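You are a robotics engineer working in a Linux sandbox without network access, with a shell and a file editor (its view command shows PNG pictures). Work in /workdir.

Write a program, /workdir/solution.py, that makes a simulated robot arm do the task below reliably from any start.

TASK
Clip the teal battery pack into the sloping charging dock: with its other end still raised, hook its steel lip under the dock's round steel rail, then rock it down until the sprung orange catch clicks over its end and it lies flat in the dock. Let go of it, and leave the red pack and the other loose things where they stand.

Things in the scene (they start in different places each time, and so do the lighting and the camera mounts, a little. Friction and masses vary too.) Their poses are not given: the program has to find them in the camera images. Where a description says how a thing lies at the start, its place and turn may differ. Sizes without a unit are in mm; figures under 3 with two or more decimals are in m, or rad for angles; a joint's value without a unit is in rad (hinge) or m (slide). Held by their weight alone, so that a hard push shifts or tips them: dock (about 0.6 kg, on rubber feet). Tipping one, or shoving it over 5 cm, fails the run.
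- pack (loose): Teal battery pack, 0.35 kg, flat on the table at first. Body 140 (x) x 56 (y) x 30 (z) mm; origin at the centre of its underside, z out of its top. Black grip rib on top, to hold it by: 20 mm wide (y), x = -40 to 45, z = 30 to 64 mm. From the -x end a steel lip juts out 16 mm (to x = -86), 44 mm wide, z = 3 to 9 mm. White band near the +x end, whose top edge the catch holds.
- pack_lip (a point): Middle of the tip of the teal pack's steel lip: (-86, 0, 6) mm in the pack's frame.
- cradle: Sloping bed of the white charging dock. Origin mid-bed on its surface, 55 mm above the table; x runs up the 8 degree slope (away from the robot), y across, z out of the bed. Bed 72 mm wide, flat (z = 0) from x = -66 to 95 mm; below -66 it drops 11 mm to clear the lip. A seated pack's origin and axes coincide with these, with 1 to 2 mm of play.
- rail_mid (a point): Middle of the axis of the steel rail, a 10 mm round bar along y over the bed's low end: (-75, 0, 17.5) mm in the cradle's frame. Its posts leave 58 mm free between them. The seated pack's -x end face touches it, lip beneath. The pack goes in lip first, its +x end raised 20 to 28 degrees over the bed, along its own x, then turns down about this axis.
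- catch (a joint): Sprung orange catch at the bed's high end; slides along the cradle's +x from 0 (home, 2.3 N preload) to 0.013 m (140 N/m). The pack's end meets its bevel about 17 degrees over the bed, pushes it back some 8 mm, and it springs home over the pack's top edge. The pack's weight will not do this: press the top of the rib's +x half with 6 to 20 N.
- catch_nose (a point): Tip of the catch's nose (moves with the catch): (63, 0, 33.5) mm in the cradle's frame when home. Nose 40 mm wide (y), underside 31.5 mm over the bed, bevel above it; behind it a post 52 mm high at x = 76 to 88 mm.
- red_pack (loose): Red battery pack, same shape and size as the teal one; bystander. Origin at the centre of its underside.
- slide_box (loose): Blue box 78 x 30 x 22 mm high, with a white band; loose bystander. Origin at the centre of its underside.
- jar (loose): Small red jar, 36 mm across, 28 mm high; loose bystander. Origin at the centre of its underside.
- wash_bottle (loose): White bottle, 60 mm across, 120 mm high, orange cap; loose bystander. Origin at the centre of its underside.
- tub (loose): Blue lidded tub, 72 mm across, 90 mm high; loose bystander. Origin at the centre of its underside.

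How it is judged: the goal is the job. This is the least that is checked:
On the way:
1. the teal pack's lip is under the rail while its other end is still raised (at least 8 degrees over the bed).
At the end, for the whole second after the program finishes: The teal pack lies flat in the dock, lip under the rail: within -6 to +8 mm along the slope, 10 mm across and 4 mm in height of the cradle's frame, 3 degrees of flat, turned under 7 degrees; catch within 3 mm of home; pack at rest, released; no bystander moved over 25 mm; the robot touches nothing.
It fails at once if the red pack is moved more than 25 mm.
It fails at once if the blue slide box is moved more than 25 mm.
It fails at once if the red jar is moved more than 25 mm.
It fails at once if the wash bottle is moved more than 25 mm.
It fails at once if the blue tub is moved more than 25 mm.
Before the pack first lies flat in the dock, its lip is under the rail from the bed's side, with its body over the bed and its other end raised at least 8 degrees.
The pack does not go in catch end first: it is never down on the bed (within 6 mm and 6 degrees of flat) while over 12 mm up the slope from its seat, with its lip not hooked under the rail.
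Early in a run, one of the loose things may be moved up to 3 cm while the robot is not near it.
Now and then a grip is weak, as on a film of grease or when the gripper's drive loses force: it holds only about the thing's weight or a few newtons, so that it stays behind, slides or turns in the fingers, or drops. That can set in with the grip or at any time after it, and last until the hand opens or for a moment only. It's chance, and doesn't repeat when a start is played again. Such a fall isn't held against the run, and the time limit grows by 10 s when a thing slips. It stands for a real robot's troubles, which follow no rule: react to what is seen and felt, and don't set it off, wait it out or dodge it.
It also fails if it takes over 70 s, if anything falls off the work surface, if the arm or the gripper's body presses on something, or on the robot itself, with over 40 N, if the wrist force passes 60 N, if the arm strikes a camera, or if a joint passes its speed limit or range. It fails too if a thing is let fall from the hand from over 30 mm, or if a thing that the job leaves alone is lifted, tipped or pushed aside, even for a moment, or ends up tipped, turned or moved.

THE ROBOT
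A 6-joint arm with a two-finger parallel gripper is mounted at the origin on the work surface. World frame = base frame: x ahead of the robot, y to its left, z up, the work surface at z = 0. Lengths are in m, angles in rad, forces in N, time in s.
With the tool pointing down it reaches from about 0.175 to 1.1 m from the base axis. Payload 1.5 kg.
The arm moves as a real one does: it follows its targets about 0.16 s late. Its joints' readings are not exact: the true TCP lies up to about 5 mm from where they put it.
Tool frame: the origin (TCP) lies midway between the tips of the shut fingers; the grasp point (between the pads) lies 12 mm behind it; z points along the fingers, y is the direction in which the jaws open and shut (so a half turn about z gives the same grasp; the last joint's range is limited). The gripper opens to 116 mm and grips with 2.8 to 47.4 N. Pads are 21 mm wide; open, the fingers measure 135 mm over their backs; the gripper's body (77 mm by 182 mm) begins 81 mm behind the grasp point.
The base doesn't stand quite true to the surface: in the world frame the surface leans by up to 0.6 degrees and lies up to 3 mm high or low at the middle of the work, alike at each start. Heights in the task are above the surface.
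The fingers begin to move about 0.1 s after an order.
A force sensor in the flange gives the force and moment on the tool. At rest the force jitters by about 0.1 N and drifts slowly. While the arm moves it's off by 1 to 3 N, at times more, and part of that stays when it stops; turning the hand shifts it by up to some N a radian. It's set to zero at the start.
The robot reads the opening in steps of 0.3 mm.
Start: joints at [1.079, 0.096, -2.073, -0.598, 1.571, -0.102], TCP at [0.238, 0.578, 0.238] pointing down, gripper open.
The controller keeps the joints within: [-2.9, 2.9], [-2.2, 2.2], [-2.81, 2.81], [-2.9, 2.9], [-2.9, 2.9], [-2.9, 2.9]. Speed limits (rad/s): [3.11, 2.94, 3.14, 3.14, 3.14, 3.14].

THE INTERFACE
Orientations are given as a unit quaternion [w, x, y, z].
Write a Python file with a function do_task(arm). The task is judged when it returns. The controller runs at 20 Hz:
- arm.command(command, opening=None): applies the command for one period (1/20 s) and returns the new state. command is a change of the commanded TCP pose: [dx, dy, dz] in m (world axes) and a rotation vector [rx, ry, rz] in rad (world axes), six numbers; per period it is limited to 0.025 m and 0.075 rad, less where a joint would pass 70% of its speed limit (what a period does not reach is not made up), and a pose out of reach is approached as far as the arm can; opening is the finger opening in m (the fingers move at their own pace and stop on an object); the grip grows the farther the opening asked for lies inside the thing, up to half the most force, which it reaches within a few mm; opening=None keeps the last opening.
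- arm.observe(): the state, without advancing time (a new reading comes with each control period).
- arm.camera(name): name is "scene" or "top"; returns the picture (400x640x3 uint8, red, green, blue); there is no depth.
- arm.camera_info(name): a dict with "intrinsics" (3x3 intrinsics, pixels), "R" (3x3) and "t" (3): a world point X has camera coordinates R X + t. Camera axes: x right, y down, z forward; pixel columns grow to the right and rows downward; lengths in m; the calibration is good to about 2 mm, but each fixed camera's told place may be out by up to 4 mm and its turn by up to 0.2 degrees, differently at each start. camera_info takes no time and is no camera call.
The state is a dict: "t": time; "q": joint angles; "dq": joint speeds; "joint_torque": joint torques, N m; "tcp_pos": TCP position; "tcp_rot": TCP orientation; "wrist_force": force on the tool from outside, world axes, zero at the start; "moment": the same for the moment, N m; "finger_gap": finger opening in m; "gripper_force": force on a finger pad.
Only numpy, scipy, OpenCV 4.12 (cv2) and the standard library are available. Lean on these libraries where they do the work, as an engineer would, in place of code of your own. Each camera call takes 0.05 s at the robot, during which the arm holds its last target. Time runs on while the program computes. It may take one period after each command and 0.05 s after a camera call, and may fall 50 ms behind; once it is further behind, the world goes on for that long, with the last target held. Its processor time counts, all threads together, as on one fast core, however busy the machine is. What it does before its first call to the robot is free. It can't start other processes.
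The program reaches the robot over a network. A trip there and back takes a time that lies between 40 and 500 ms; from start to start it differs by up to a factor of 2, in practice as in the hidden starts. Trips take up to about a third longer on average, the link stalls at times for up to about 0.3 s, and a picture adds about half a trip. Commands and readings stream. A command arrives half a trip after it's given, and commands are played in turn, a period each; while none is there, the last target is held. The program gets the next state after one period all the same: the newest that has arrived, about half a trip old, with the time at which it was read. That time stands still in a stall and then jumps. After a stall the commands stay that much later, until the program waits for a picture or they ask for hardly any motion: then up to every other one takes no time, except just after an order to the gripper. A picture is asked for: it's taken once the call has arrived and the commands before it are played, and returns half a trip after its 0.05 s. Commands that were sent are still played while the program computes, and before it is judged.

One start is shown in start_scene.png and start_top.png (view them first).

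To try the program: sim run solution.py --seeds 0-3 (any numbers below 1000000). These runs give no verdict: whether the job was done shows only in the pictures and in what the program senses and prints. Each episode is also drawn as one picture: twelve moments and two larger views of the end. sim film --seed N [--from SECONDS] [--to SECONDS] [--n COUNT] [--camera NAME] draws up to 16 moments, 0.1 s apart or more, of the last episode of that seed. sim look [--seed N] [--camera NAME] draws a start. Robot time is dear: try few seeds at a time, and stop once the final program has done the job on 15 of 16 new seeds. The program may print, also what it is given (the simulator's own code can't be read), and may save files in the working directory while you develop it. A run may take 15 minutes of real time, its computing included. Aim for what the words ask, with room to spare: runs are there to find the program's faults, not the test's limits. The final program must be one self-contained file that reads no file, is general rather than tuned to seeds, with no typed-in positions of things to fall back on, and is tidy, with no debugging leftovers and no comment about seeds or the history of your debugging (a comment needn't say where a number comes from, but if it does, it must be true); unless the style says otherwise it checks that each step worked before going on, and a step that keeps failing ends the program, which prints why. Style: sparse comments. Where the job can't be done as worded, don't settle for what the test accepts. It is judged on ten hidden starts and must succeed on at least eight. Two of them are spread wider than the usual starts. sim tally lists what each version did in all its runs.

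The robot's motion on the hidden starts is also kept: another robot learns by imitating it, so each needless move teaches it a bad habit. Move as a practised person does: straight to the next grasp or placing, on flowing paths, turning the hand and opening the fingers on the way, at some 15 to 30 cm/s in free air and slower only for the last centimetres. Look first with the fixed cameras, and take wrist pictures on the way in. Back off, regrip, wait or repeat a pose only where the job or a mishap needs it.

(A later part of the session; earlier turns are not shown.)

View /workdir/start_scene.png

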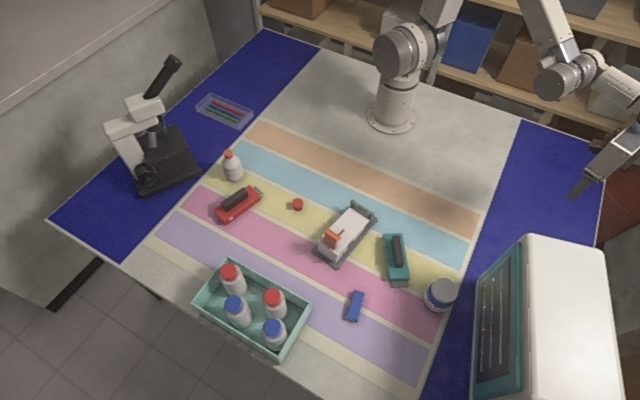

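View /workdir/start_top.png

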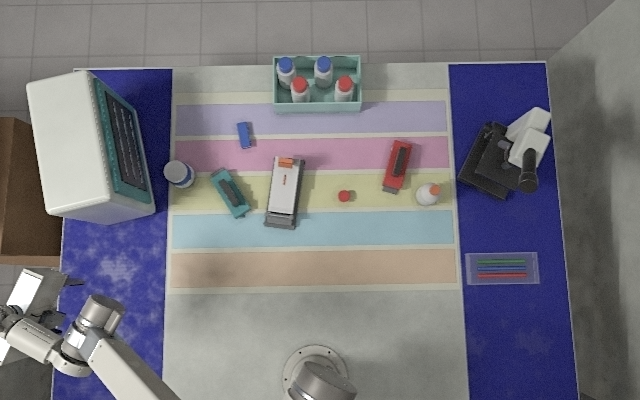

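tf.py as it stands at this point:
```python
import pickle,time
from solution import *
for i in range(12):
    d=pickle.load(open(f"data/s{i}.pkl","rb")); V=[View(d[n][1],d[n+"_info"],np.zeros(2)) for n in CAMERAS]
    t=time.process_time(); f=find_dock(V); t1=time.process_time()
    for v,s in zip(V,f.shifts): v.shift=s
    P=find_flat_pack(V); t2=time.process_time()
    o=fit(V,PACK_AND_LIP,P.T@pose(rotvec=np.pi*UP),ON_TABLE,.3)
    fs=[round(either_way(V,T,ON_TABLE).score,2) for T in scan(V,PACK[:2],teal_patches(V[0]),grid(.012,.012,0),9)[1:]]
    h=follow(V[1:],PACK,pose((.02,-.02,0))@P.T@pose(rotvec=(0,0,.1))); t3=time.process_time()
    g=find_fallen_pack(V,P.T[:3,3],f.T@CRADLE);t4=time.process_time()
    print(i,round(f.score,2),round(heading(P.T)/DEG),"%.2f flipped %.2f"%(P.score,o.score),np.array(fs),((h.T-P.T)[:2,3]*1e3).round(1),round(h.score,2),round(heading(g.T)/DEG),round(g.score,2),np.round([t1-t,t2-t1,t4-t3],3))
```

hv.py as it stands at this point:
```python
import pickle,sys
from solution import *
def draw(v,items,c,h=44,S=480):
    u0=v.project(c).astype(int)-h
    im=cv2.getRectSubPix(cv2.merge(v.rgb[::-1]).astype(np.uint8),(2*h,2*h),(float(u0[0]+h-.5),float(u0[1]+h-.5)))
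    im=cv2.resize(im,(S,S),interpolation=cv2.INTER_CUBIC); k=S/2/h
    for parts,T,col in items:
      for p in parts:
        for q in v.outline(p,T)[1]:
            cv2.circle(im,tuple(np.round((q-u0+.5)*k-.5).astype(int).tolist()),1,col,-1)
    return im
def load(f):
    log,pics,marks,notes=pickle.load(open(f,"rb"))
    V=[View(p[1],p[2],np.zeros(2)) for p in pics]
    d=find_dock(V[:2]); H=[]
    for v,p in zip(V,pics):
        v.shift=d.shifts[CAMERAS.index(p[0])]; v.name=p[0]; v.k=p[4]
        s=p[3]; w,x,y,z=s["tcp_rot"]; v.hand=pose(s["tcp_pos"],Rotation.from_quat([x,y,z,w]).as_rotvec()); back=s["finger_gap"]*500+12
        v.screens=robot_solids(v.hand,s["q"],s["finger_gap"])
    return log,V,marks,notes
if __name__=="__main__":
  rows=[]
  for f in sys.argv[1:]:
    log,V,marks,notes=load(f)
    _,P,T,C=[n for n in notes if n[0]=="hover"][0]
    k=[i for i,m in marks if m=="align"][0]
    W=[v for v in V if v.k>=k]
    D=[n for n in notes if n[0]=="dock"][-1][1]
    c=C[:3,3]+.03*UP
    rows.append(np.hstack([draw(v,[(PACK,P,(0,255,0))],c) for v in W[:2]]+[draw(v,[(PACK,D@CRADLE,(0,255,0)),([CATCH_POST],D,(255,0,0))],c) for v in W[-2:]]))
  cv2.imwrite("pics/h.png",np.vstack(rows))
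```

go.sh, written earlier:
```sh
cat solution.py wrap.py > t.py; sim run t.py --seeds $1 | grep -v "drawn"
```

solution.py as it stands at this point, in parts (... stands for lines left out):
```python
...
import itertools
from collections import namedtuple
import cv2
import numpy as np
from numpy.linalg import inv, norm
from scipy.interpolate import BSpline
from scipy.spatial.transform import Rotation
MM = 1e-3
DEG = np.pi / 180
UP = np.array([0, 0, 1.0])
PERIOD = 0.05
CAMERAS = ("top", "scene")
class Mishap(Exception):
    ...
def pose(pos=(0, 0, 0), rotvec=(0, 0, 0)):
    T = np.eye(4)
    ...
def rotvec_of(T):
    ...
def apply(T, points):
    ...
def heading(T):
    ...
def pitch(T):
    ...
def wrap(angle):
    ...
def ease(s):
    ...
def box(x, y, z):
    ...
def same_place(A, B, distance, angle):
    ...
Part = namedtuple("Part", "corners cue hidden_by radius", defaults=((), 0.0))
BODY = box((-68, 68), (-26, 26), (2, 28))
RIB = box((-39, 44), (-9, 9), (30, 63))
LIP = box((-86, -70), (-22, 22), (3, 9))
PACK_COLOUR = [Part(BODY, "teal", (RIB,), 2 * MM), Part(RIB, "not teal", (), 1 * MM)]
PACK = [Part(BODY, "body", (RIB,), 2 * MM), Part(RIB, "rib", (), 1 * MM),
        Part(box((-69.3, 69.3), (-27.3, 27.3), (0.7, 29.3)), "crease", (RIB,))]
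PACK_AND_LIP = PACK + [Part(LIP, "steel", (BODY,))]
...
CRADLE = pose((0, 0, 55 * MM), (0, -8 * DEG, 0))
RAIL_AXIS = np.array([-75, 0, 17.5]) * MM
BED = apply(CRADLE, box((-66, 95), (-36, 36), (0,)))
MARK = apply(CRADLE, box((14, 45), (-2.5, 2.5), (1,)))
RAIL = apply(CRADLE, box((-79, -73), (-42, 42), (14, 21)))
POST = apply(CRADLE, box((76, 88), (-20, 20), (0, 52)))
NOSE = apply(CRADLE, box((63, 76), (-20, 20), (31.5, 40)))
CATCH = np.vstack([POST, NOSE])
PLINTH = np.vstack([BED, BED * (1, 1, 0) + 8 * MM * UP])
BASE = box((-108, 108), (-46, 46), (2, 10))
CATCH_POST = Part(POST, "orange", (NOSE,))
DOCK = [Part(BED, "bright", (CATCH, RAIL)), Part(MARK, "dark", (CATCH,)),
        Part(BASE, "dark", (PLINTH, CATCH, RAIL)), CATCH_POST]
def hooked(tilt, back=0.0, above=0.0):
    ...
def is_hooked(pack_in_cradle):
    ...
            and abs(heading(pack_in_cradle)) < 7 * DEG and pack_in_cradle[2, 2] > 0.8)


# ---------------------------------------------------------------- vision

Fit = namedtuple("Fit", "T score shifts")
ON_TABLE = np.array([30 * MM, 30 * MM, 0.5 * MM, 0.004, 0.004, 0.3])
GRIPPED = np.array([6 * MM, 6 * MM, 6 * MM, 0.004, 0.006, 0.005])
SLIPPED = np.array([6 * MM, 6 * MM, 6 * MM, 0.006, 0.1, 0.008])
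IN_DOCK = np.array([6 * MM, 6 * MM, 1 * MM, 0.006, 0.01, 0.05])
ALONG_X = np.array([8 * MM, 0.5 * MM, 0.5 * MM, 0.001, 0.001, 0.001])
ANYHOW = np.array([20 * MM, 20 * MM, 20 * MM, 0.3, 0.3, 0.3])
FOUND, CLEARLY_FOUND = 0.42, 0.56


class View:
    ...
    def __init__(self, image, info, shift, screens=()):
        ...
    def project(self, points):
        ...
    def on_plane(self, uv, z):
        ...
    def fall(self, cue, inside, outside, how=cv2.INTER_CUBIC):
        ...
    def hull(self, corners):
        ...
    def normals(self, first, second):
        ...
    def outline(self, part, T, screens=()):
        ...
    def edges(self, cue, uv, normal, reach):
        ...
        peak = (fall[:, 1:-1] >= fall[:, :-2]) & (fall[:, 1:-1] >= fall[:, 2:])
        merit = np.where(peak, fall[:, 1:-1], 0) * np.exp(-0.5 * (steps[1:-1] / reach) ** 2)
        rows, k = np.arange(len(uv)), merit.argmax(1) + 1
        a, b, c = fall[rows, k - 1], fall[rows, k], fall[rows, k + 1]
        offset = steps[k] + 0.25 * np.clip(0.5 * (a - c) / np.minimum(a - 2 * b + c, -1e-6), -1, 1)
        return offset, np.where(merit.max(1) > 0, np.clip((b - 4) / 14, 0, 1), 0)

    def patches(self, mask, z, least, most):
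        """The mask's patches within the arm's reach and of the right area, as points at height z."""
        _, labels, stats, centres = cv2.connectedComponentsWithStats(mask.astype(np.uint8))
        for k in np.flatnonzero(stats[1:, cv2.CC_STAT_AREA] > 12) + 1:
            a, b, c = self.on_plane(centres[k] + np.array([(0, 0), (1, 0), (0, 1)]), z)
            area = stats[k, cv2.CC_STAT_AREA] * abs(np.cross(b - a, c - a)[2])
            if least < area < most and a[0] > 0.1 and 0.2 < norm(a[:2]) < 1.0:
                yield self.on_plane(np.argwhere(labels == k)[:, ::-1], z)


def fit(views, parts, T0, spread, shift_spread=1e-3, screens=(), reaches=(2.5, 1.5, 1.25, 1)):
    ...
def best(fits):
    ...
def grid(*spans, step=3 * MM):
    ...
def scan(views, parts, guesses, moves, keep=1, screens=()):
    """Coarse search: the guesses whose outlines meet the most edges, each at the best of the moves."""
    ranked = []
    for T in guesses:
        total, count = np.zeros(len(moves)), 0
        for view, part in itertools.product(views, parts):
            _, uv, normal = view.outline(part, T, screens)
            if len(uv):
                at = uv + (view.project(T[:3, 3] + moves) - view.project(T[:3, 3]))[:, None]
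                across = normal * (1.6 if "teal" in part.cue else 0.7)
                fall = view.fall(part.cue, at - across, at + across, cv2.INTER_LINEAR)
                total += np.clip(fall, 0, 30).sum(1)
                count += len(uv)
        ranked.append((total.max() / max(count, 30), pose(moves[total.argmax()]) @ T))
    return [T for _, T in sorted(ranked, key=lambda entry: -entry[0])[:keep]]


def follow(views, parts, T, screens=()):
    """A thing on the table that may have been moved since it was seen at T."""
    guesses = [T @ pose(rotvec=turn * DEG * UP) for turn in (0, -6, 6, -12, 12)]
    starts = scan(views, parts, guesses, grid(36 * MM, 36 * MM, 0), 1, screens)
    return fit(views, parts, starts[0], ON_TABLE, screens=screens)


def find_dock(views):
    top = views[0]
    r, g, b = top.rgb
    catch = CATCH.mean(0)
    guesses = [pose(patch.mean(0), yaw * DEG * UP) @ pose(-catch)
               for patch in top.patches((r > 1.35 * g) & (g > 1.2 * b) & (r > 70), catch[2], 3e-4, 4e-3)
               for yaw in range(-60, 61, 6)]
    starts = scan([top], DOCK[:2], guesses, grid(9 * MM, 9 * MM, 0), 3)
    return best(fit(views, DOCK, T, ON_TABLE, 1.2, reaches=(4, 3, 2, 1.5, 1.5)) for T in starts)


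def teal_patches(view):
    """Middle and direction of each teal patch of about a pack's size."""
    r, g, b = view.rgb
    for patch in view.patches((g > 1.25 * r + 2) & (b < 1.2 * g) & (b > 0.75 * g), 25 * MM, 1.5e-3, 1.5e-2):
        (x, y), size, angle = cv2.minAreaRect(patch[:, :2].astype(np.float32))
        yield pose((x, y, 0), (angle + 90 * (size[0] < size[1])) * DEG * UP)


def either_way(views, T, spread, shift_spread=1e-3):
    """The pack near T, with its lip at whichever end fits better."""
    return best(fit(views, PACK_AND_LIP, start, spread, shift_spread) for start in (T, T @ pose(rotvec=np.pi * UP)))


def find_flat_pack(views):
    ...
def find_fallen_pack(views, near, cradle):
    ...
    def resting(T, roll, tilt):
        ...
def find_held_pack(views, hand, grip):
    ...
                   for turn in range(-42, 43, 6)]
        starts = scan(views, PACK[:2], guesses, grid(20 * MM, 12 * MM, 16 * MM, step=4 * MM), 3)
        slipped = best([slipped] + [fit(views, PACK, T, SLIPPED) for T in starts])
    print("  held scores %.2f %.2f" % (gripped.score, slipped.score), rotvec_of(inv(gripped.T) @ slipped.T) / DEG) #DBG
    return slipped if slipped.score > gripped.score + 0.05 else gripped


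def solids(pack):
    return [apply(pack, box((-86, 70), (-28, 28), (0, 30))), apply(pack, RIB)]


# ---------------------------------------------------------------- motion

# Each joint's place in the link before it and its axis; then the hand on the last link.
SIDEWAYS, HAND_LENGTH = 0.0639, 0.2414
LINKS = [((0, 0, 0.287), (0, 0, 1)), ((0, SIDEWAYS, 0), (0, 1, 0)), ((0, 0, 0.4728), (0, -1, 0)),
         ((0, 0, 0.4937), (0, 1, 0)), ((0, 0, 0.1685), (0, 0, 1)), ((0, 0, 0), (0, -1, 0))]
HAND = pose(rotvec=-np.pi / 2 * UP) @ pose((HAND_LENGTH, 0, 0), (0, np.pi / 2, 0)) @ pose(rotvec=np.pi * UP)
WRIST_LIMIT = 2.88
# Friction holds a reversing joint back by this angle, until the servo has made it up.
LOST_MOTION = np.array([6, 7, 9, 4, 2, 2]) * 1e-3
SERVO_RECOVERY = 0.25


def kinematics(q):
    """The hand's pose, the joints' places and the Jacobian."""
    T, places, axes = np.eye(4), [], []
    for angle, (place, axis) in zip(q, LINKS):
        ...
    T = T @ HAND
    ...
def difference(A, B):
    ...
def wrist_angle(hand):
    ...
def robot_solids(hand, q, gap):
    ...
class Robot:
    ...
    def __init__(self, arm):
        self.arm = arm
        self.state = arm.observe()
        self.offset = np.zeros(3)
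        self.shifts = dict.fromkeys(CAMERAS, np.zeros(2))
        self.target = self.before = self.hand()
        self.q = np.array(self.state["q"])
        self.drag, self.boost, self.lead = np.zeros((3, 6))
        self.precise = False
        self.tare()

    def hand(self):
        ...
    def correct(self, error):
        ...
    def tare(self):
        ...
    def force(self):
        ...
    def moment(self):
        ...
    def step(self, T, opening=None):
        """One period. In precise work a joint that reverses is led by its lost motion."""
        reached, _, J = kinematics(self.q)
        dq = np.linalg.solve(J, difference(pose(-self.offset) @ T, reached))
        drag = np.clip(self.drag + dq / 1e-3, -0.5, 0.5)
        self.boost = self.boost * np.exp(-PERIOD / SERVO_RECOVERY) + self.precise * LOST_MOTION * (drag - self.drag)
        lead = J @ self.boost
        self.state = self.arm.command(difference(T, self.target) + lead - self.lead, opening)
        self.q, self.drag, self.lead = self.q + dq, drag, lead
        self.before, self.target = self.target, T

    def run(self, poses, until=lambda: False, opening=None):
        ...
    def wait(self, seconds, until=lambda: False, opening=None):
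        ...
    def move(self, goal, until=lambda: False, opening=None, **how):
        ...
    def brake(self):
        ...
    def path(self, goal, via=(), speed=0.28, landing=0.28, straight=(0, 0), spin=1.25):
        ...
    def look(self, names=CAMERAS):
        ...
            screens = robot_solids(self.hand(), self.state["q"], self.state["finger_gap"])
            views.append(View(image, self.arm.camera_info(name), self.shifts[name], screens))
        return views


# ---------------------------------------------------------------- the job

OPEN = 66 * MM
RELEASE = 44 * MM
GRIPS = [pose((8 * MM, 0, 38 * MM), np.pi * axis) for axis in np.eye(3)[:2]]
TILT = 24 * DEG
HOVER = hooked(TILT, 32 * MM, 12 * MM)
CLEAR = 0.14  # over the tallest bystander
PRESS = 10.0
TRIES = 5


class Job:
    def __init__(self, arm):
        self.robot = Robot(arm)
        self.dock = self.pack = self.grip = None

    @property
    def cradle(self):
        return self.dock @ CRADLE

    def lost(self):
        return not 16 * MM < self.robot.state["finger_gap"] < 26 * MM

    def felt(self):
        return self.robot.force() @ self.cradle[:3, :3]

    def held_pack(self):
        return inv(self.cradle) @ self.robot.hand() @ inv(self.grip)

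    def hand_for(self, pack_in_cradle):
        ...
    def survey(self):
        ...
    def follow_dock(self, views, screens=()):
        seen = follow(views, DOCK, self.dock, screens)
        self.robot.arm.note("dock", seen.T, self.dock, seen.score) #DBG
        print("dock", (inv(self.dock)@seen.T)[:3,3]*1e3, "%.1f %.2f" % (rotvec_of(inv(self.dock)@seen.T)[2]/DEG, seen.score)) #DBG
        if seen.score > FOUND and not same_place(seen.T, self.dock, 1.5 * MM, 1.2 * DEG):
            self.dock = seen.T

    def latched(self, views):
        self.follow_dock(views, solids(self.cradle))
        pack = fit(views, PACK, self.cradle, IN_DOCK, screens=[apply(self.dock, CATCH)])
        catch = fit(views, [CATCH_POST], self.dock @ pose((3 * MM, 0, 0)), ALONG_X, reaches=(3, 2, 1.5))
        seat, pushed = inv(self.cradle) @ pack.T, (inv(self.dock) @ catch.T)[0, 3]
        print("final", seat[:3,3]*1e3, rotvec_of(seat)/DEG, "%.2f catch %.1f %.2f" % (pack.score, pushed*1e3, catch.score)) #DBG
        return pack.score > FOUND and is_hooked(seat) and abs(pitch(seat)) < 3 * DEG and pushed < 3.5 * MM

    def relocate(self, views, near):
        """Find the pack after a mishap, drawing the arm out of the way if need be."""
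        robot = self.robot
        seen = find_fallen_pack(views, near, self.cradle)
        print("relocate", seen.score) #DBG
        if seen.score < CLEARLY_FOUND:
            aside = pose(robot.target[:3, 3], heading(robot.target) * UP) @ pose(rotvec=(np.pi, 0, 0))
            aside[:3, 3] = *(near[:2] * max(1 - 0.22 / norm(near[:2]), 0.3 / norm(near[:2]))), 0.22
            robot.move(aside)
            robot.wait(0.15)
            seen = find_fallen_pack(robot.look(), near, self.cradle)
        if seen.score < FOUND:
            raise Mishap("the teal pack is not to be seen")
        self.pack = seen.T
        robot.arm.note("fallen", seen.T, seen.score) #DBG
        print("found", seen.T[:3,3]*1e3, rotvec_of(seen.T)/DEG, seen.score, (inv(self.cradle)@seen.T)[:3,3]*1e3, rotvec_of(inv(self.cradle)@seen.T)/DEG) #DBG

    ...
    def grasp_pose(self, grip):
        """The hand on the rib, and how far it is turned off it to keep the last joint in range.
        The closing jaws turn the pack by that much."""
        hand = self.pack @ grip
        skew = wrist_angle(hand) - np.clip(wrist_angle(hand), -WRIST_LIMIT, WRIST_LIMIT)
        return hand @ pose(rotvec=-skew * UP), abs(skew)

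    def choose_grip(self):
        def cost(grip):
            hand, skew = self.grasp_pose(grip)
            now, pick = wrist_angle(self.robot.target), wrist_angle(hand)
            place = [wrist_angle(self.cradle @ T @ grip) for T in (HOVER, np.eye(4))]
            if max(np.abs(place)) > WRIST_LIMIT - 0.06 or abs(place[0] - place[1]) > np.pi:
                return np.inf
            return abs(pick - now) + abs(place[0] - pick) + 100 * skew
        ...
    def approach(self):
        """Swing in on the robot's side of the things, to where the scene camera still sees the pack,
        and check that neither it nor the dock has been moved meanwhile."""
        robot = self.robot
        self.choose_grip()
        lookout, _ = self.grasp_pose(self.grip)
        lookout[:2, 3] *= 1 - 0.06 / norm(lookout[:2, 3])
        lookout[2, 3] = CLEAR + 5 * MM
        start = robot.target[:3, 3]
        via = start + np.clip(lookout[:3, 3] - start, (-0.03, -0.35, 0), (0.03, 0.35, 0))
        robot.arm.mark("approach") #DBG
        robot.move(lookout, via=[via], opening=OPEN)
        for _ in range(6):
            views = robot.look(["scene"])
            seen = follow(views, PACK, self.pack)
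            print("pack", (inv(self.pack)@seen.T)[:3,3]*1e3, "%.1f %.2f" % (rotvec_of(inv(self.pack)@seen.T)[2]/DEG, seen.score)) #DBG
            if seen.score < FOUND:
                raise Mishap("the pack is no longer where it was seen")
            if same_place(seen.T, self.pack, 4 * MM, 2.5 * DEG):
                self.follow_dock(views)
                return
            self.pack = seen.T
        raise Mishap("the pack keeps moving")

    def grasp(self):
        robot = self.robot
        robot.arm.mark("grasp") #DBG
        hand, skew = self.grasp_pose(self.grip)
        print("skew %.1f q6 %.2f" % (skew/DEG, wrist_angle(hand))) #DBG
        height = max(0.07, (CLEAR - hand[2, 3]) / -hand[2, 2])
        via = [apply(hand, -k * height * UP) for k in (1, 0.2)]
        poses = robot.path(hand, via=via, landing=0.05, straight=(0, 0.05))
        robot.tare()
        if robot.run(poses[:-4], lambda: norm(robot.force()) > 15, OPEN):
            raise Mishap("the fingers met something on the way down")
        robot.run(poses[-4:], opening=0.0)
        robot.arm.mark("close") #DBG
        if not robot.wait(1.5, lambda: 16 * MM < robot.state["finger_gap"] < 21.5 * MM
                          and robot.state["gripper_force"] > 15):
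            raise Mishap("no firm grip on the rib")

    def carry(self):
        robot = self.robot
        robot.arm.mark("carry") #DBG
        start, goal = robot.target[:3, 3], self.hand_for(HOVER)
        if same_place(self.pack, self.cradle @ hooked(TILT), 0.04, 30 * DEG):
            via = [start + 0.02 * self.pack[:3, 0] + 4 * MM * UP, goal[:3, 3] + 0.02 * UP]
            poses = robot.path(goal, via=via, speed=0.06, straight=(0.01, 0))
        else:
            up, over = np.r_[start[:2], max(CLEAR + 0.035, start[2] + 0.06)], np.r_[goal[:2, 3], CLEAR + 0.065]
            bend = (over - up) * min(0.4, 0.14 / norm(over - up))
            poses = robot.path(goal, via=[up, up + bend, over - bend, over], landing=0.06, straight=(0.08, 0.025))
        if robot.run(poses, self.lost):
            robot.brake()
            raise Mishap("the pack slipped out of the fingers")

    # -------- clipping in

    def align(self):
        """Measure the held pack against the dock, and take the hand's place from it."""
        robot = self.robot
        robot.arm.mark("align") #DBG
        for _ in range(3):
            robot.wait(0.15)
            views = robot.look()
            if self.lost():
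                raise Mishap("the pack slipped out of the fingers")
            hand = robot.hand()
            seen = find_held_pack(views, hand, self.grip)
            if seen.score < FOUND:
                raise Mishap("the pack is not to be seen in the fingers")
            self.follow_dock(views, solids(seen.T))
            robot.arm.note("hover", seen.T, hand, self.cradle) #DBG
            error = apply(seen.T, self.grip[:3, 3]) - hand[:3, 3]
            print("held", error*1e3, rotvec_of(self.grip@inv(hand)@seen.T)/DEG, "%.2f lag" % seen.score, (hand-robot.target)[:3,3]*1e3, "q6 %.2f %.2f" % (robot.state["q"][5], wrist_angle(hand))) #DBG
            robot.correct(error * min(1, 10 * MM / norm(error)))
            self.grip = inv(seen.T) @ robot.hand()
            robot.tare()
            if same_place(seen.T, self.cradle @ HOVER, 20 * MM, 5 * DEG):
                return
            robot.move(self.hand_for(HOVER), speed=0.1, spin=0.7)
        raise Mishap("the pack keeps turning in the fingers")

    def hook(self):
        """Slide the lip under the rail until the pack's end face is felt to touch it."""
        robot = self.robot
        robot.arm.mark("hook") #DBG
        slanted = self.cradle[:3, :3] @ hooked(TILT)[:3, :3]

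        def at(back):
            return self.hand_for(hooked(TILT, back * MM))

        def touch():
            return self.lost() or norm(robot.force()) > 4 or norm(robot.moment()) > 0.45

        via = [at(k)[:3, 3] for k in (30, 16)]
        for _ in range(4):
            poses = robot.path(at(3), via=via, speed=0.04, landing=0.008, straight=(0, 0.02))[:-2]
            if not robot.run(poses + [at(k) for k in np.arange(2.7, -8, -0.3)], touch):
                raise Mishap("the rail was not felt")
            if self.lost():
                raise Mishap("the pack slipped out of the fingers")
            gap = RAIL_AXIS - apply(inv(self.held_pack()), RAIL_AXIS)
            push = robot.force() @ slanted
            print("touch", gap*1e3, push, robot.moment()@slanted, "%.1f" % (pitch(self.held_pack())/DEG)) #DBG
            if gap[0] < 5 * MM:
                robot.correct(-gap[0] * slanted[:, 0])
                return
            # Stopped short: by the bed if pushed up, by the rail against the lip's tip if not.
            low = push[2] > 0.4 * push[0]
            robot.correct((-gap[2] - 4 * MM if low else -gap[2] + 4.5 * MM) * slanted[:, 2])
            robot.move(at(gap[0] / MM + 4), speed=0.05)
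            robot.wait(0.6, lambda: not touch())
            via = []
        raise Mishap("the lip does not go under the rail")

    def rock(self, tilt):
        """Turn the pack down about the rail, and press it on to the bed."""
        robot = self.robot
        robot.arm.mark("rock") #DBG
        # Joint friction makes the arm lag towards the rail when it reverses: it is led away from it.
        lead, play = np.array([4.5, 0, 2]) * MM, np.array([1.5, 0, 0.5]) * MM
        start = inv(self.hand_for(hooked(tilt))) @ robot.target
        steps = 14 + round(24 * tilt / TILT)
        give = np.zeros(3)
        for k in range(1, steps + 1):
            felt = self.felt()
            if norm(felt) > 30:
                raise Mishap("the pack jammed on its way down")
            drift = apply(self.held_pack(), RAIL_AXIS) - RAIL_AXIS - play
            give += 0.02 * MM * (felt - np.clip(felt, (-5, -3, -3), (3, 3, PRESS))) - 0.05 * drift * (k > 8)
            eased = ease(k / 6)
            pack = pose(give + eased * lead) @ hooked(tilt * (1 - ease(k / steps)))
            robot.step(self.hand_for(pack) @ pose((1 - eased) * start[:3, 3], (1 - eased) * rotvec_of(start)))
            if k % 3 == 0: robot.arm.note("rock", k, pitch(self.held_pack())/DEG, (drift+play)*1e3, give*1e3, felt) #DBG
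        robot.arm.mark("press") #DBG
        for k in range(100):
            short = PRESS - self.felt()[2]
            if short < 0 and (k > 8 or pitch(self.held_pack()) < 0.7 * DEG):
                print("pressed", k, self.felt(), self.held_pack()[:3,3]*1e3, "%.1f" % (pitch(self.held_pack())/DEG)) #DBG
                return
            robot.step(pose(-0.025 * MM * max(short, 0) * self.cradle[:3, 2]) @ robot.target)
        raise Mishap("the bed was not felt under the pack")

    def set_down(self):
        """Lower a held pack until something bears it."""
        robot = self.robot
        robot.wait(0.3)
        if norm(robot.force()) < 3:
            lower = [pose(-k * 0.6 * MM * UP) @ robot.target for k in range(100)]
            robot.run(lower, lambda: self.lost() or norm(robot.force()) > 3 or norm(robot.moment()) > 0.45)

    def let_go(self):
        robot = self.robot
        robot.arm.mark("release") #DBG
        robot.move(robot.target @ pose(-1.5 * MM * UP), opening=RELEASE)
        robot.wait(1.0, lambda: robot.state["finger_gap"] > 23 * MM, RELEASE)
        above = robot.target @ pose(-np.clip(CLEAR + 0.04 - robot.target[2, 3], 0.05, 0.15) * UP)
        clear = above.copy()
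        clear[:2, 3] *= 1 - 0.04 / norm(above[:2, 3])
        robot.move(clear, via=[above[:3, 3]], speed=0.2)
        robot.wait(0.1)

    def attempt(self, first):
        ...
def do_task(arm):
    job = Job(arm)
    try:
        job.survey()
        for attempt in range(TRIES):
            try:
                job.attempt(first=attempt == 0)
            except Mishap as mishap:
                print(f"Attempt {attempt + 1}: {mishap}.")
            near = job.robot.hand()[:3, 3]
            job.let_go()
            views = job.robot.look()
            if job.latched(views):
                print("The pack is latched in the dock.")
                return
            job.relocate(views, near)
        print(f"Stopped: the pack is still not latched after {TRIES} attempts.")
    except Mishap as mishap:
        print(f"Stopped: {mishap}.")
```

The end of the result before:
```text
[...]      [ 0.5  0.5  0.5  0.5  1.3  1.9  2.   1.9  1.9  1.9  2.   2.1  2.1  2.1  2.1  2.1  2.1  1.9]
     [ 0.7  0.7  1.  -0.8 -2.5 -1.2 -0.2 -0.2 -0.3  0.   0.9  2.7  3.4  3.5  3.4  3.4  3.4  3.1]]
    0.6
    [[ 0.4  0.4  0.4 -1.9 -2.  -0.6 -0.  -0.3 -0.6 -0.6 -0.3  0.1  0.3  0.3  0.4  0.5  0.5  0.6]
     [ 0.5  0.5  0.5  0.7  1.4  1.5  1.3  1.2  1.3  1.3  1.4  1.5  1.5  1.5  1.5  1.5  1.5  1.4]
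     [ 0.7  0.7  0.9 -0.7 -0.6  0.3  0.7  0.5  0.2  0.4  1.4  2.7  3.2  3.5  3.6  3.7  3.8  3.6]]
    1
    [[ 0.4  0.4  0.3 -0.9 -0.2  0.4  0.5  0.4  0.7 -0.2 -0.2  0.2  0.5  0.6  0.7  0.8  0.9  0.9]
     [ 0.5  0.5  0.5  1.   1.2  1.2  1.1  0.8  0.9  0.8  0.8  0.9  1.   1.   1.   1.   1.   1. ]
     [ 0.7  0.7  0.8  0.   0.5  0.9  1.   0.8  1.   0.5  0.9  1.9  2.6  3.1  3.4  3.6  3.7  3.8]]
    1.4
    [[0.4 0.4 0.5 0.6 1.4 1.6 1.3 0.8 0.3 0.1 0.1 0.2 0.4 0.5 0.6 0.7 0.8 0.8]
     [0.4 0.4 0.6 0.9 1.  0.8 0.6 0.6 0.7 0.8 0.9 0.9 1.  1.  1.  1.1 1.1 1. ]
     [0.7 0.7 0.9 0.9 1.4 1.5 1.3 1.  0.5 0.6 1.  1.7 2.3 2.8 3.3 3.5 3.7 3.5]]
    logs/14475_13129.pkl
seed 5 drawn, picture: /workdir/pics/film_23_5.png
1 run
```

```bash
cd /workdir; python3 - <<'E'
s=open("solution.py").read()
def rep(a,b):
    global s
    assert s.count(a)==1,(s.count(a),a)
    s=s.replace(a,b)
def between(a,b,new):
    global s
    i=s.index(a); j=s.index(b,i); s=s[:i]+new+s[j:]
rep("LOST_MOTION = np.array([6, 7, 9, 4, 2, 2]) * 1e-3\nSERVO_RECOVERY = 0.25","LOST_MOTION = np.array([6.5, 7.5, 10, 4, 2, 2]) * 1e-3\nSERVO_RECOVERY = 0.25")
rep("# Friction holds a reversing joint back by this angle, until the servo has made it up.","# Friction holds a reversing joint back by this angle. The servo makes it up, but only in slow, free motion.")
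rep("self.precise = False\n","self.precise = self.touching = False\n")
rep('''        self.boost = self.boost * np.exp(-PERIOD / SERVO_RECOVERY) + self.precise * LOST_MOTION * (drag - self.drag)
''','''        if not self.touching:
            self.boost *= np.exp(-PERIOD / SERVO_RECOVERY)
        if self.precise:
            self.boost += LOST_MOTION * (drag - self.drag)
''')
rep("GRIPPED = np.array([6 * MM, 6 * MM, 6 * MM, 0.004, 0.006, 0.005])","GRIPPED = np.array([6 * MM, 6 * MM, 6 * MM, 0.004, 0.006, 0.015])")
rep("SLIPPED = np.array([6 * MM, 6 * MM, 6 * MM, 0.006, 0.1, 0.008])","SLIPPED = np.array([6 * MM, 6 * MM, 6 * MM, 0.006, 0.1, 0.015])")
rep("IN_DOCK = np.array([6 * MM, 6 * MM, 1 * MM, 0.006, 0.01, 0.05])","IN_DOCK = np.array([5 * MM, 6 * MM, 1 * MM, 0.006, 0.01, 0.05])")
between("def either_way","def solids",'''def fit_pack(views, T, spread, shift_spread=1e-3, screens=(), parts=PACK, reaches=(2, 1.5, 1.25, 1)):
    """A fit whose score also needs teal inside the body's outline and none in the rib's."""
    found = fit(views, parts, T, spread, shift_spread, screens, reaches)
    falls = [view.falls(part, found.T, np.zeros((1, 3)), screens) for view in views for part in PACK_COLOUR]
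    falls = np.concatenate(falls, 1)
    return found._replace(score=found.score * min(1, falls.sum() / max(falls.size, 30) / 12))


def either_way(views, T, spread, shift_spread=1e-3):
    """The pack near T, with its lip at whichever end fits better."""
    return best(fit_pack(views, start, spread, shift_spread, parts=PACK_AND_LIP)
                for start in (T, T @ pose(rotvec=np.pi * UP)))


def sharpen(views, T):
    return scan(views, PACK_COLOUR + PACK, [T], grid(6 * MM, 4.5 * MM, 7.5 * MM, step=1.5 * MM))[0]


def find_flat_pack(views):
    starts = scan(views, PACK_COLOUR + PACK, teal_patches(views[0]), grid(12 * MM, 12 * MM, 0, step=2 * MM), 2)
    return best(either_way(views, T, ON_TABLE, 0.3) for T in starts)


def find_fallen_pack(views, near, cradle):
    """The pack in any attitude, on the table within 25 cm of a point or on the dock."""
    def resting(T, roll, tilt):
        T = T @ pose(rotvec=(0, tilt * DEG, 0)) @ pose(rotvec=(roll * DEG, 0, 0)) @ pose(-15 * MM * UP)
        return pose(-apply(T, np.vstack([BODY, RIB]))[:, 2].min() * UP + 2 * MM * UP) @ T

    patches = [T @ pose(rotvec=turn * DEG * UP) for view in views for T in teal_patches(view)
               if norm(T[:2, 3] - near[:2]) < 0.25 for turn in (-8, 0, 8)]
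    moves = grid(30 * MM, 30 * MM, 0)
    flat = best(either_way(views, T, ON_TABLE) for T in scan(views, PACK_COLOUR + PACK, patches, moves, 2))
    guesses = [resting(T, roll, tilt) for T in patches
               for roll, tilt in ((90, 0), (-90, 0), (30, 0), (-30, 0), (0, 18), (0, -18))]
    starts = scan(views, PACK_COLOUR, guesses, moves, 3) if flat.score < CLEARLY_FOUND else []
    if norm(cradle[:2, 3] - near[:2]) < 0.2:
        for tilt in range(0, 25, 6):
            guesses = [cradle @ pose(rotvec=turn * DEG * UP) @ hooked(tilt * DEG, 12 * MM, 4 * MM)
                       for turn in range(-16, 17, 8)]
            starts += scan(views, PACK_COLOUR, guesses, grid(24 * MM, 16 * MM, 12 * MM, step=4 * MM))
    askew = best(fit_pack(views, sharpen(views, T), ANYHOW) for T in starts)
    if askew.score < flat.score + 0.06:
        return flat
    return askew if askew.T is None or is_hooked(inv(cradle) @ askew.T) else either_way(views, askew.T, ANYHOW)


def find_held_pack(views, hand, grip):
    """The pack in the fingers, and whether it has turned in them."""
    def turned(angle, spread):
        guess = hand @ pose(-12 * MM * UP, (0, angle * DEG, 0)) @ pose(12 * MM * UP) @ inv(grip)
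        start, = scan(views, PACK_COLOUR, [guess], grid(27 * MM, 18 * MM, 18 * MM))
        return fit_pack(views, sharpen(views, start), spread, reaches=(1.5, 1.25, 1))

    gripped = turned(0, GRIPPED)
    slipped = fit_pack(views, gripped.T, SLIPPED)
    if slipped.score > gripped.score + 0.04 or gripped.score < CLEARLY_FOUND:
        slipped = best([slipped] + [turned(angle, SLIPPED) for angle in range(-40, 41, 8)])
    print("  held scores %.2f %.2f" % (gripped.score, slipped.score), rotvec_of(inv(gripped.T) @ slipped.T) / DEG) #DBG
    return (slipped, True) if slipped.score > gripped.score + 0.07 else (gripped, False)


def is_latched(views, dock):
    """The pack fits best lying flat in its seat, and the catch is home."""
    cradle = dock @ CRADLE
    seated, *raised = (fit_pack(views, cradle @ hooked(tilt * DEG), IN_DOCK, screens=[apply(dock, CATCH)])
                       for tilt in (0, 4, 9, 14, 18))
    catch = fit(views, [CATCH_POST], dock @ pose((3 * MM, 0, 0)), ALONG_X, reaches=(3, 2, 1.5))
    seat = inv(cradle) @ seated.T #DBG
    print("final", seat[:3,3]*1e3, rotvec_of(seat)/DEG, "%.2f" % seated.score, np.array([r.score for r in raised]), "catch %.1f %.2f" % ((inv(dock) @ catch.T)[0, 3]*1e3, catch.score)) #DBG
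    return (seated.score > max(FOUND, best(raised).score) and is_hooked(inv(cradle) @ seated.T)
            and (inv(dock) @ catch.T)[0, 3] < 3 * MM)


''')
rep('''    def patches(self''','''    def falls(self, part, T, moves, screens=()):
        """The edges that a part's outline meets: a row of points for each move of the part."""
        _, uv, normal = self.outline(part, T, screens)
        if not len(uv):
            return np.zeros((len(moves), 0))
        at = uv + (self.project(T[:3, 3] + moves) - self.project(T[:3, 3]))[:, None]
        across = normal * (1.6 if "teal" in part.cue else 0.7)
        return np.clip(self.fall(part.cue, at - across, at + across, cv2.INTER_LINEAR), 0, 30)

    def patches(self''')
between("        total, count = np.zeros","    return [T for _, T in sorted",'''        falls = np.concatenate([view.falls(part, T, moves, screens) for view in views for part in parts], 1)
        total = falls.sum(1) / max(falls.shape[1], 30)
        ranked.append((total.max(), pose(moves[total.argmax()]) @ T))
''')
between("def follow(","def find_dock",'''def nudged(views, parts, T, screens=()):
    """About where a thing on the table is, which may have been moved since it was seen at T."""
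    guesses = [T @ pose(rotvec=turn * DEG * UP) for turn in (0, -6, 6, -12, 12)]
    return scan(views, parts, guesses, grid(36 * MM, 36 * MM, 0), 1, screens)[0]


''')
rep("seen = follow(views, DOCK, self.dock, screens)","seen = fit(views, DOCK, nudged(views, DOCK, self.dock, screens), ON_TABLE, screens=screens)")
rep("seen = follow(views, PACK, self.pack)","seen = fit_pack(views, nudged(views, PACK_COLOUR + PACK, self.pack), ON_TABLE)")
between("    def latched(","    def relocate","")
rep("            if job.latched(views):","            job.follow_dock(views, solids(job.cradle))\n            if is_latched(views, job.dock):")
rep('''        """The hand on the rib, and how far it is turned off it to keep the last joint in range.
        The closing jaws turn the pack by that much."""''','''        """The hand on the rib, and how far it is turned off it to keep the last joint in range."""''')
rep("return hand @ pose(rotvec=-skew * UP), abs(skew)","return hand @ pose(rotvec=-skew * UP), skew")
rep("+ 100 * skew","+ 100 * abs(skew)")
between("        robot.arm.mark(\"close\")","    def carry",'''        robot.arm.mark("close") #DBG
        if abs(skew) > 1.5 * DEG:
            self.square_up(hand, skew)
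        if not robot.wait(1.5, lambda: self.firm() and robot.state["finger_gap"] < 22 * MM):
            raise Mishap("no firm grip on the rib")
        short = apply(inv(hand), robot.hand()[:3, 3])
        self.grip = self.grip @ pose(short * (1, 0, 1))
        self.picked = hand

    def square_up(self, hand, skew):
        """Turn a pack that lies beyond the last joint's range into it, and grip it squarely."""
        robot = self.robot
        if not robot.wait(1.5, lambda: robot.state["gripper_force"] > 10):
            raise Mishap("no firm grip on the rib")
        wedged = np.sign(skew) * max(robot.state["finger_gap"] - RIB_WIDTH, 0) / PAD_WIDTH
        print("wedged", wedged / DEG, robot.state["finger_gap"]) #DBG
        if abs(wedged) > 1.5 * DEG:
            robot.move(hand @ pose(rotvec=-wedged * UP), via=[hand[:3, 3] + 8 * MM * UP], spin=0.6)
            robot.wait(0.25, opening=28 * MM)
            robot.move(hand)
            robot.wait(0.45, opening=0.0)

''')
rep('''    def felt(self):''','''    def firm(self):
        return not self.lost() and self.robot.state["gripper_force"] > 15

    def felt(self):''')
rep("self.dock = self.pack = self.grip = None","self.dock = self.pack = self.grip = self.picked = None")
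rep("OPEN = 66 * MM\n","RIB_WIDTH, PAD_WIDTH = 19.8 * MM, 21 * MM\nOPEN = 66 * MM\n")
rep('''            if self.lost():
                raise Mishap("the pack slipped out of the fingers")
            hand = robot.hand()
            seen = find_held_pack(views, hand, self.grip)
''','''            if not self.firm():
                raise Mishap("the grip has gone weak")
            hand = robot.hand()
            seen, slipped = find_held_pack(views, hand, self.grip)
''')
rep("robot.correct(error * min(1, 10 * MM / norm(error)))","robot.correct(arm_share(error, self.picked, hand, slipped))\n            print('offset', robot.offset*1e3) #DBG\n            self.picked = hand")
rep("class Job:",'''def arm_share(error, picked, hand, slipped):
    """How much of the held pack's error of place is the arm's error against the cameras. The rest is in the grip:
    that same error, made at the pick and carried round by the hand, and any slip."""
    along_jaws = hand[:3, :3] @ np.diag([1, 0, 1])
    arm, drift, slip = np.diag([36, 36, 9]), 4 * np.eye(3), (100 if slipped else 2) * along_jaws @ along_jaws.T
    effect = np.eye(3) - along_jaws @ picked[:3, :3].T
    return (arm @ effect.T + drift) @ np.linalg.solve(effect @ arm @ effect.T + drift + slip, error)


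class Job:''')
rep('''        slanted = self.cradle''','''        robot.precise = True
        slanted = self.cradle''')
rep("norm(robot.force()) > 4 or norm(robot.moment()) > 0.45","norm(robot.force()) > 4 or norm(robot.moment()) > 0.35")
between("        # Joint friction makes the arm lag","    def set_down",'''        robot.precise = True
        play = np.array([1, 0, 1]) * MM
        start = inv(self.hand_for(hooked(tilt))) @ robot.target
        steps = 14 + round(24 * tilt / TILT)
        give = np.zeros(3)
        for k in range(1, steps + 1):
            felt = self.felt()
            if norm(felt) > 22:
                raise Mishap("the pack jammed on its way down")
            drift = apply(self.held_pack(), RAIL_AXIS) - RAIL_AXIS - play
            give += 0.02 * MM * (felt - np.clip(felt, (-5, -4, -3), (4, 4, PRESS))) - 0.04 * drift * (k > 12)
            robot.touching = k > 7
            eased = ease(k / 4)
            pack = pose(give + eased * play) @ hooked(tilt - (tilt + 0.8 * DEG) * ease(k / steps))
            robot.step(self.hand_for(pack) @ pose((1 - eased) * start[:3, 3], (1 - eased) * rotvec_of(start)))
            if k % 3 == 0: robot.arm.note("rock", k, pitch(self.held_pack())/DEG, (drift+play)*1e3, give*1e3, felt) #DBG
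        robot.arm.mark("press") #DBG
        for k in range(100):
            short = PRESS - self.felt()[2]
            if short < 0 and (k > 8 or pitch(self.held_pack()) < 0):
                print("pressed", k, self.felt(), self.held_pack()[:3,3]*1e3, "%.1f" % (pitch(self.held_pack())/DEG)) #DBG
                return
            robot.step(pose(-np.clip(0.1 + 0.02 * short, 0, 0.3) * MM * self.cradle[:3, 2]) @ robot.target)
        raise Mishap("the bed was not felt under the pack")

''')
rep('''        robot.arm.mark("release") #DBG
''','''        robot.arm.mark("release") #DBG
        robot.precise = robot.touching = False
''')
open("solution.py","w").write(s)
E
python3 tf.py 2>&1 | tail -3; cat > fin.py <<'E'
import hv,sys
from solution import *
np.set_printoptions(precision=2,suppress=True,linewidth=200)
for f in sys.argv[1:]:
    log,V,marks,notes=hv.load(f); D=[n for n in notes if n[0]=="dock"][-1][1]
    print(f,is_latched(V[-2:],D))
E
python3 fin.py logs/14259_9297.pkl logs/14256_9299.pkl logs/14257_9304.pkl logs/14262_9307.pkl logs/13822_6834.pkl;  bash go.sh 0-3
```

```text
    h=follow(V[1:],PACK,pose((.02,-.02,0))@P.T@pose(rotvec=(0,0,.1))); t3=time.process_time()
      ^^^^^^
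NameError: name 'follow' is not defined
final [-0.03 -3.75 -0.17] [-0.    0.02 -0.23] 0.65 [0.55 0.34 0.34 0.27] catch -1.0 0.29
logs/14259_9297.pkl True
final [-3.78 -0.28 -0.  ] [ 0.02 -0.07 -0.28] 0.54 [0.56 0.61 0.73 0.74] catch 2.8 0.52
logs/14256_9299.pkl False
final [-1.2  -3.05  0.03] [ 0.05 -0.03 -0.14] 0.54 [0.52 0.45 0.5  0.43] catch 0.6 0.29
logs/14257_9304.pkl True
final [-2.26  0.93 -0.02] [ 0.01  0.05 -1.34] 0.52 [0.44 0.37 0.24 0.14] catch -1.0 0.31
logs/14262_9307.pkl True
final [ 3.11 -1.49 -0.11] [ 0.01 -0.01 -1.21] 0.47 [0.41 0.33 0.29 0.18] catch -0.3 0.18
logs/13822_6834.pkl True
seed 0: ran (23.51 s, 1.51 s of it while the program computed)
  peaks (forces smoothed over 0.04 s; joint_speed as a share of its limit): {'wrist_N': 35.96, 'joint_speed': 0.42}
  printed:
    pack [ 0.77  1.11 -0.01] 0.0 0.54
    dock [-0.06 -0.15  0.  ] 0.2 0.59
    skew -3.7 q6 -2.88
    wedged -2.463718519062533 0.020703
      held scores 0.58 0.60 [-0.01  0.91  0.31]
    dock [-0.12  0.41 -0.01] -0.2 0.60
    held [-5.76  9.71  3.09] [0.01 0.07 0.75] 0.58 lag [-0.14  0.88  0.94] q6 -0.23 -0.23
    offset [-2.59  8.92  2.9 ]
    touch [1.84 0.42 0.57] [ 2.21 -0.12  3.54] [ 0.05 -0.23 -0.03] 24.2
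    Attempt 1: the pack jammed on its way down.
    dock [0.14 0.58 0.  ] -0.2 0.67
    final [-3.42 -4.18  0.02] [-0.03 -0.01 -0.14] 0.40 [0.4  0.43 0.6  0.68] catch 1.0 0.30
    relocate 0.7419394911502081
    found [ 518.12 -187.27   77.82] [ -4.62 -24.95 -14.1 ] 0.7419394911502081 [ 2.36 -3.62 22.63] [ -1.48 -17.22  -0.2 ]
    skew 0.0 q6 -0.23
    pressed 12 [ 0.59 -3.16 17.2 ] [ 1.91  1.27 -2.19] -0.7
    dock [ 2.73 -0.34 -0.03] -0.1 0.59
    final [ 0.33 -4.15  0.07] [0.02 0.02 0.49] 0.68 [0.63 0.46 0.23 0.17] catch -0.9 0.29
    The pack is latched in the dock.
    logs/14571_13733.pkl
seed 1: ran (20.25 s, 0.88 s of it while the program computed)
  peaks (forces smoothed over 0.04 s; joint_speed as a share of its limit): {'wrist_N': 23.01, 'joint_speed': 0.48}
  printed:
    pack [-0.01 -0.02 -0.01] 0.0 0.70
    dock [ 0.09 -0.02 -0.  ] -0.1 0.72
    skew 0.0 q6 -0.72
      held scores 0.71 0.73 [-0.03 -0.22  0.62]
    dock [ 0.08 -0.   -0.  ] -0.1 0.77
    held [16.49 11.07  9.01] [-0.01 -0.01  0.79] 0.71 lag [-0.65  0.73  0.4 ] q6 2.74 2.74
    offset [7.6  9.06 2.98]
      held scores 0.76 0.76 [-0.05 -0.    0.17]
    dock [0.2  0.01 0.02] 0.2 0.76
    held [ 0.29 -0.81 -0.56] [-0.02 -0.    0.37] 0.76 lag [0.57 0.44 0.97] q6 2.73 2.75
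    offset [7.85 8.25 2.61]
    touch [-1.44  0.35  0.68] [1.44 1.04 0.46] [ 0.08 -0.39 -0.  ] 24.0
    pressed 4 [-3.17 -0.87 12.54] [ 3.5  -0.42  2.76] -0.0
    dock [ 2.96 -0.64 -0.02] -0.3 0.72
    final [-0.83  0.06  0.2 ] [-0.    0.04 -0.32] 0.64 [0.62 0.54 0.37 0.34] catch -1.4 0.56
    The pack is latched in the dock.
    logs/14567_13737.pkl
seed 2: ran (16.61 s, 0.72 s of it while the program computed)
  peaks (forces smoothed over 0.04 s; joint_speed as a share of its limit): {'wrist_N': 9.49, 'joint_speed': 0.3}
  printed:
    pack [ 0.86 -0.13 -0.  ] 0.8 0.62
    dock [ 3.86 28.42 -0.01] -0.5 0.65
    skew 0.0 q6 -0.41
      held scores 0.69 0.70 [ 0.02  1.24 -0.01]
    dock [-0.45  0.75 -0.03] -0.0 0.60
    held [-2.87  7.84 -3.77] [ 0.    0.02 -0.23] 0.69 lag [0.2  0.04 1.08] q6 0.48 0.48
    offset [ 1.92  6.81 -1.95]
    touch [-0.44  0.44  0.53] [ 1.74 -0.88 -0.24] [-0.13 -0.36  0.01] 24.2
    pressed 14 [ 5.36  0.58 10.18] [5.97 0.96 2.25] -0.0
    dock [6.71 2.03 0.04] 0.0 0.57
    final [-1.54 -1.62  0.04] [ 0.03  0.03 -0.6 ] 0.56 [0.54 0.51 0.52 0.48] catch 0.9 0.29
    The pack is latched in the dock.
    logs/14566_13736.pkl
seed 3: ran (18.82 s, 0.76 s of it while the program computed)
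  peaks (forces smoothed over 0.04 s; joint_speed as a share of its limit): {'wrist_N': 26.81, 'joint_speed': 0.41}
  printed:
    pack [-5.92 18.55 -0.01] 0.2 0.63
    pack [-0.23 -0.04 -0.  ] -0.0 0.63
    dock [-0.02  0.    0.01] 0.3 0.66
    skew 0.0 q6 -1.81
      held scores 0.69 0.70 [-0.01  0.6  -0.32]
    dock [0.04 1.14 0.01] -0.0 0.59
    held [ 1.86 -0.88 -4.67] [-0.01 -0.01 -0.21] 0.69 lag [-0.28  0.38  1.03] q6 -0.30 -0.30
    offset [ 3.63 -0.81 -3.4 ]
    touch [-0.38  0.34  0.48] [ 2.51  0.16 -0.41] [ 0.03 -0.42 -0.05] 24.2
    pressed 28 [-1.04 -0.35 19.38] [ 4.3   0.47 -2.74] -0.6
    dock [ 3.86  0.32 -0.01] 0.3 0.59
    final [-0.62  2.29 -0.09] [ 0.    0.01 -0.75] 0.47 [0.42 0.32 0.2  0.11] catch -1.1 0.30
    The pack is latched in the dock.
    logs/14566_13739.pkl
4 run
```

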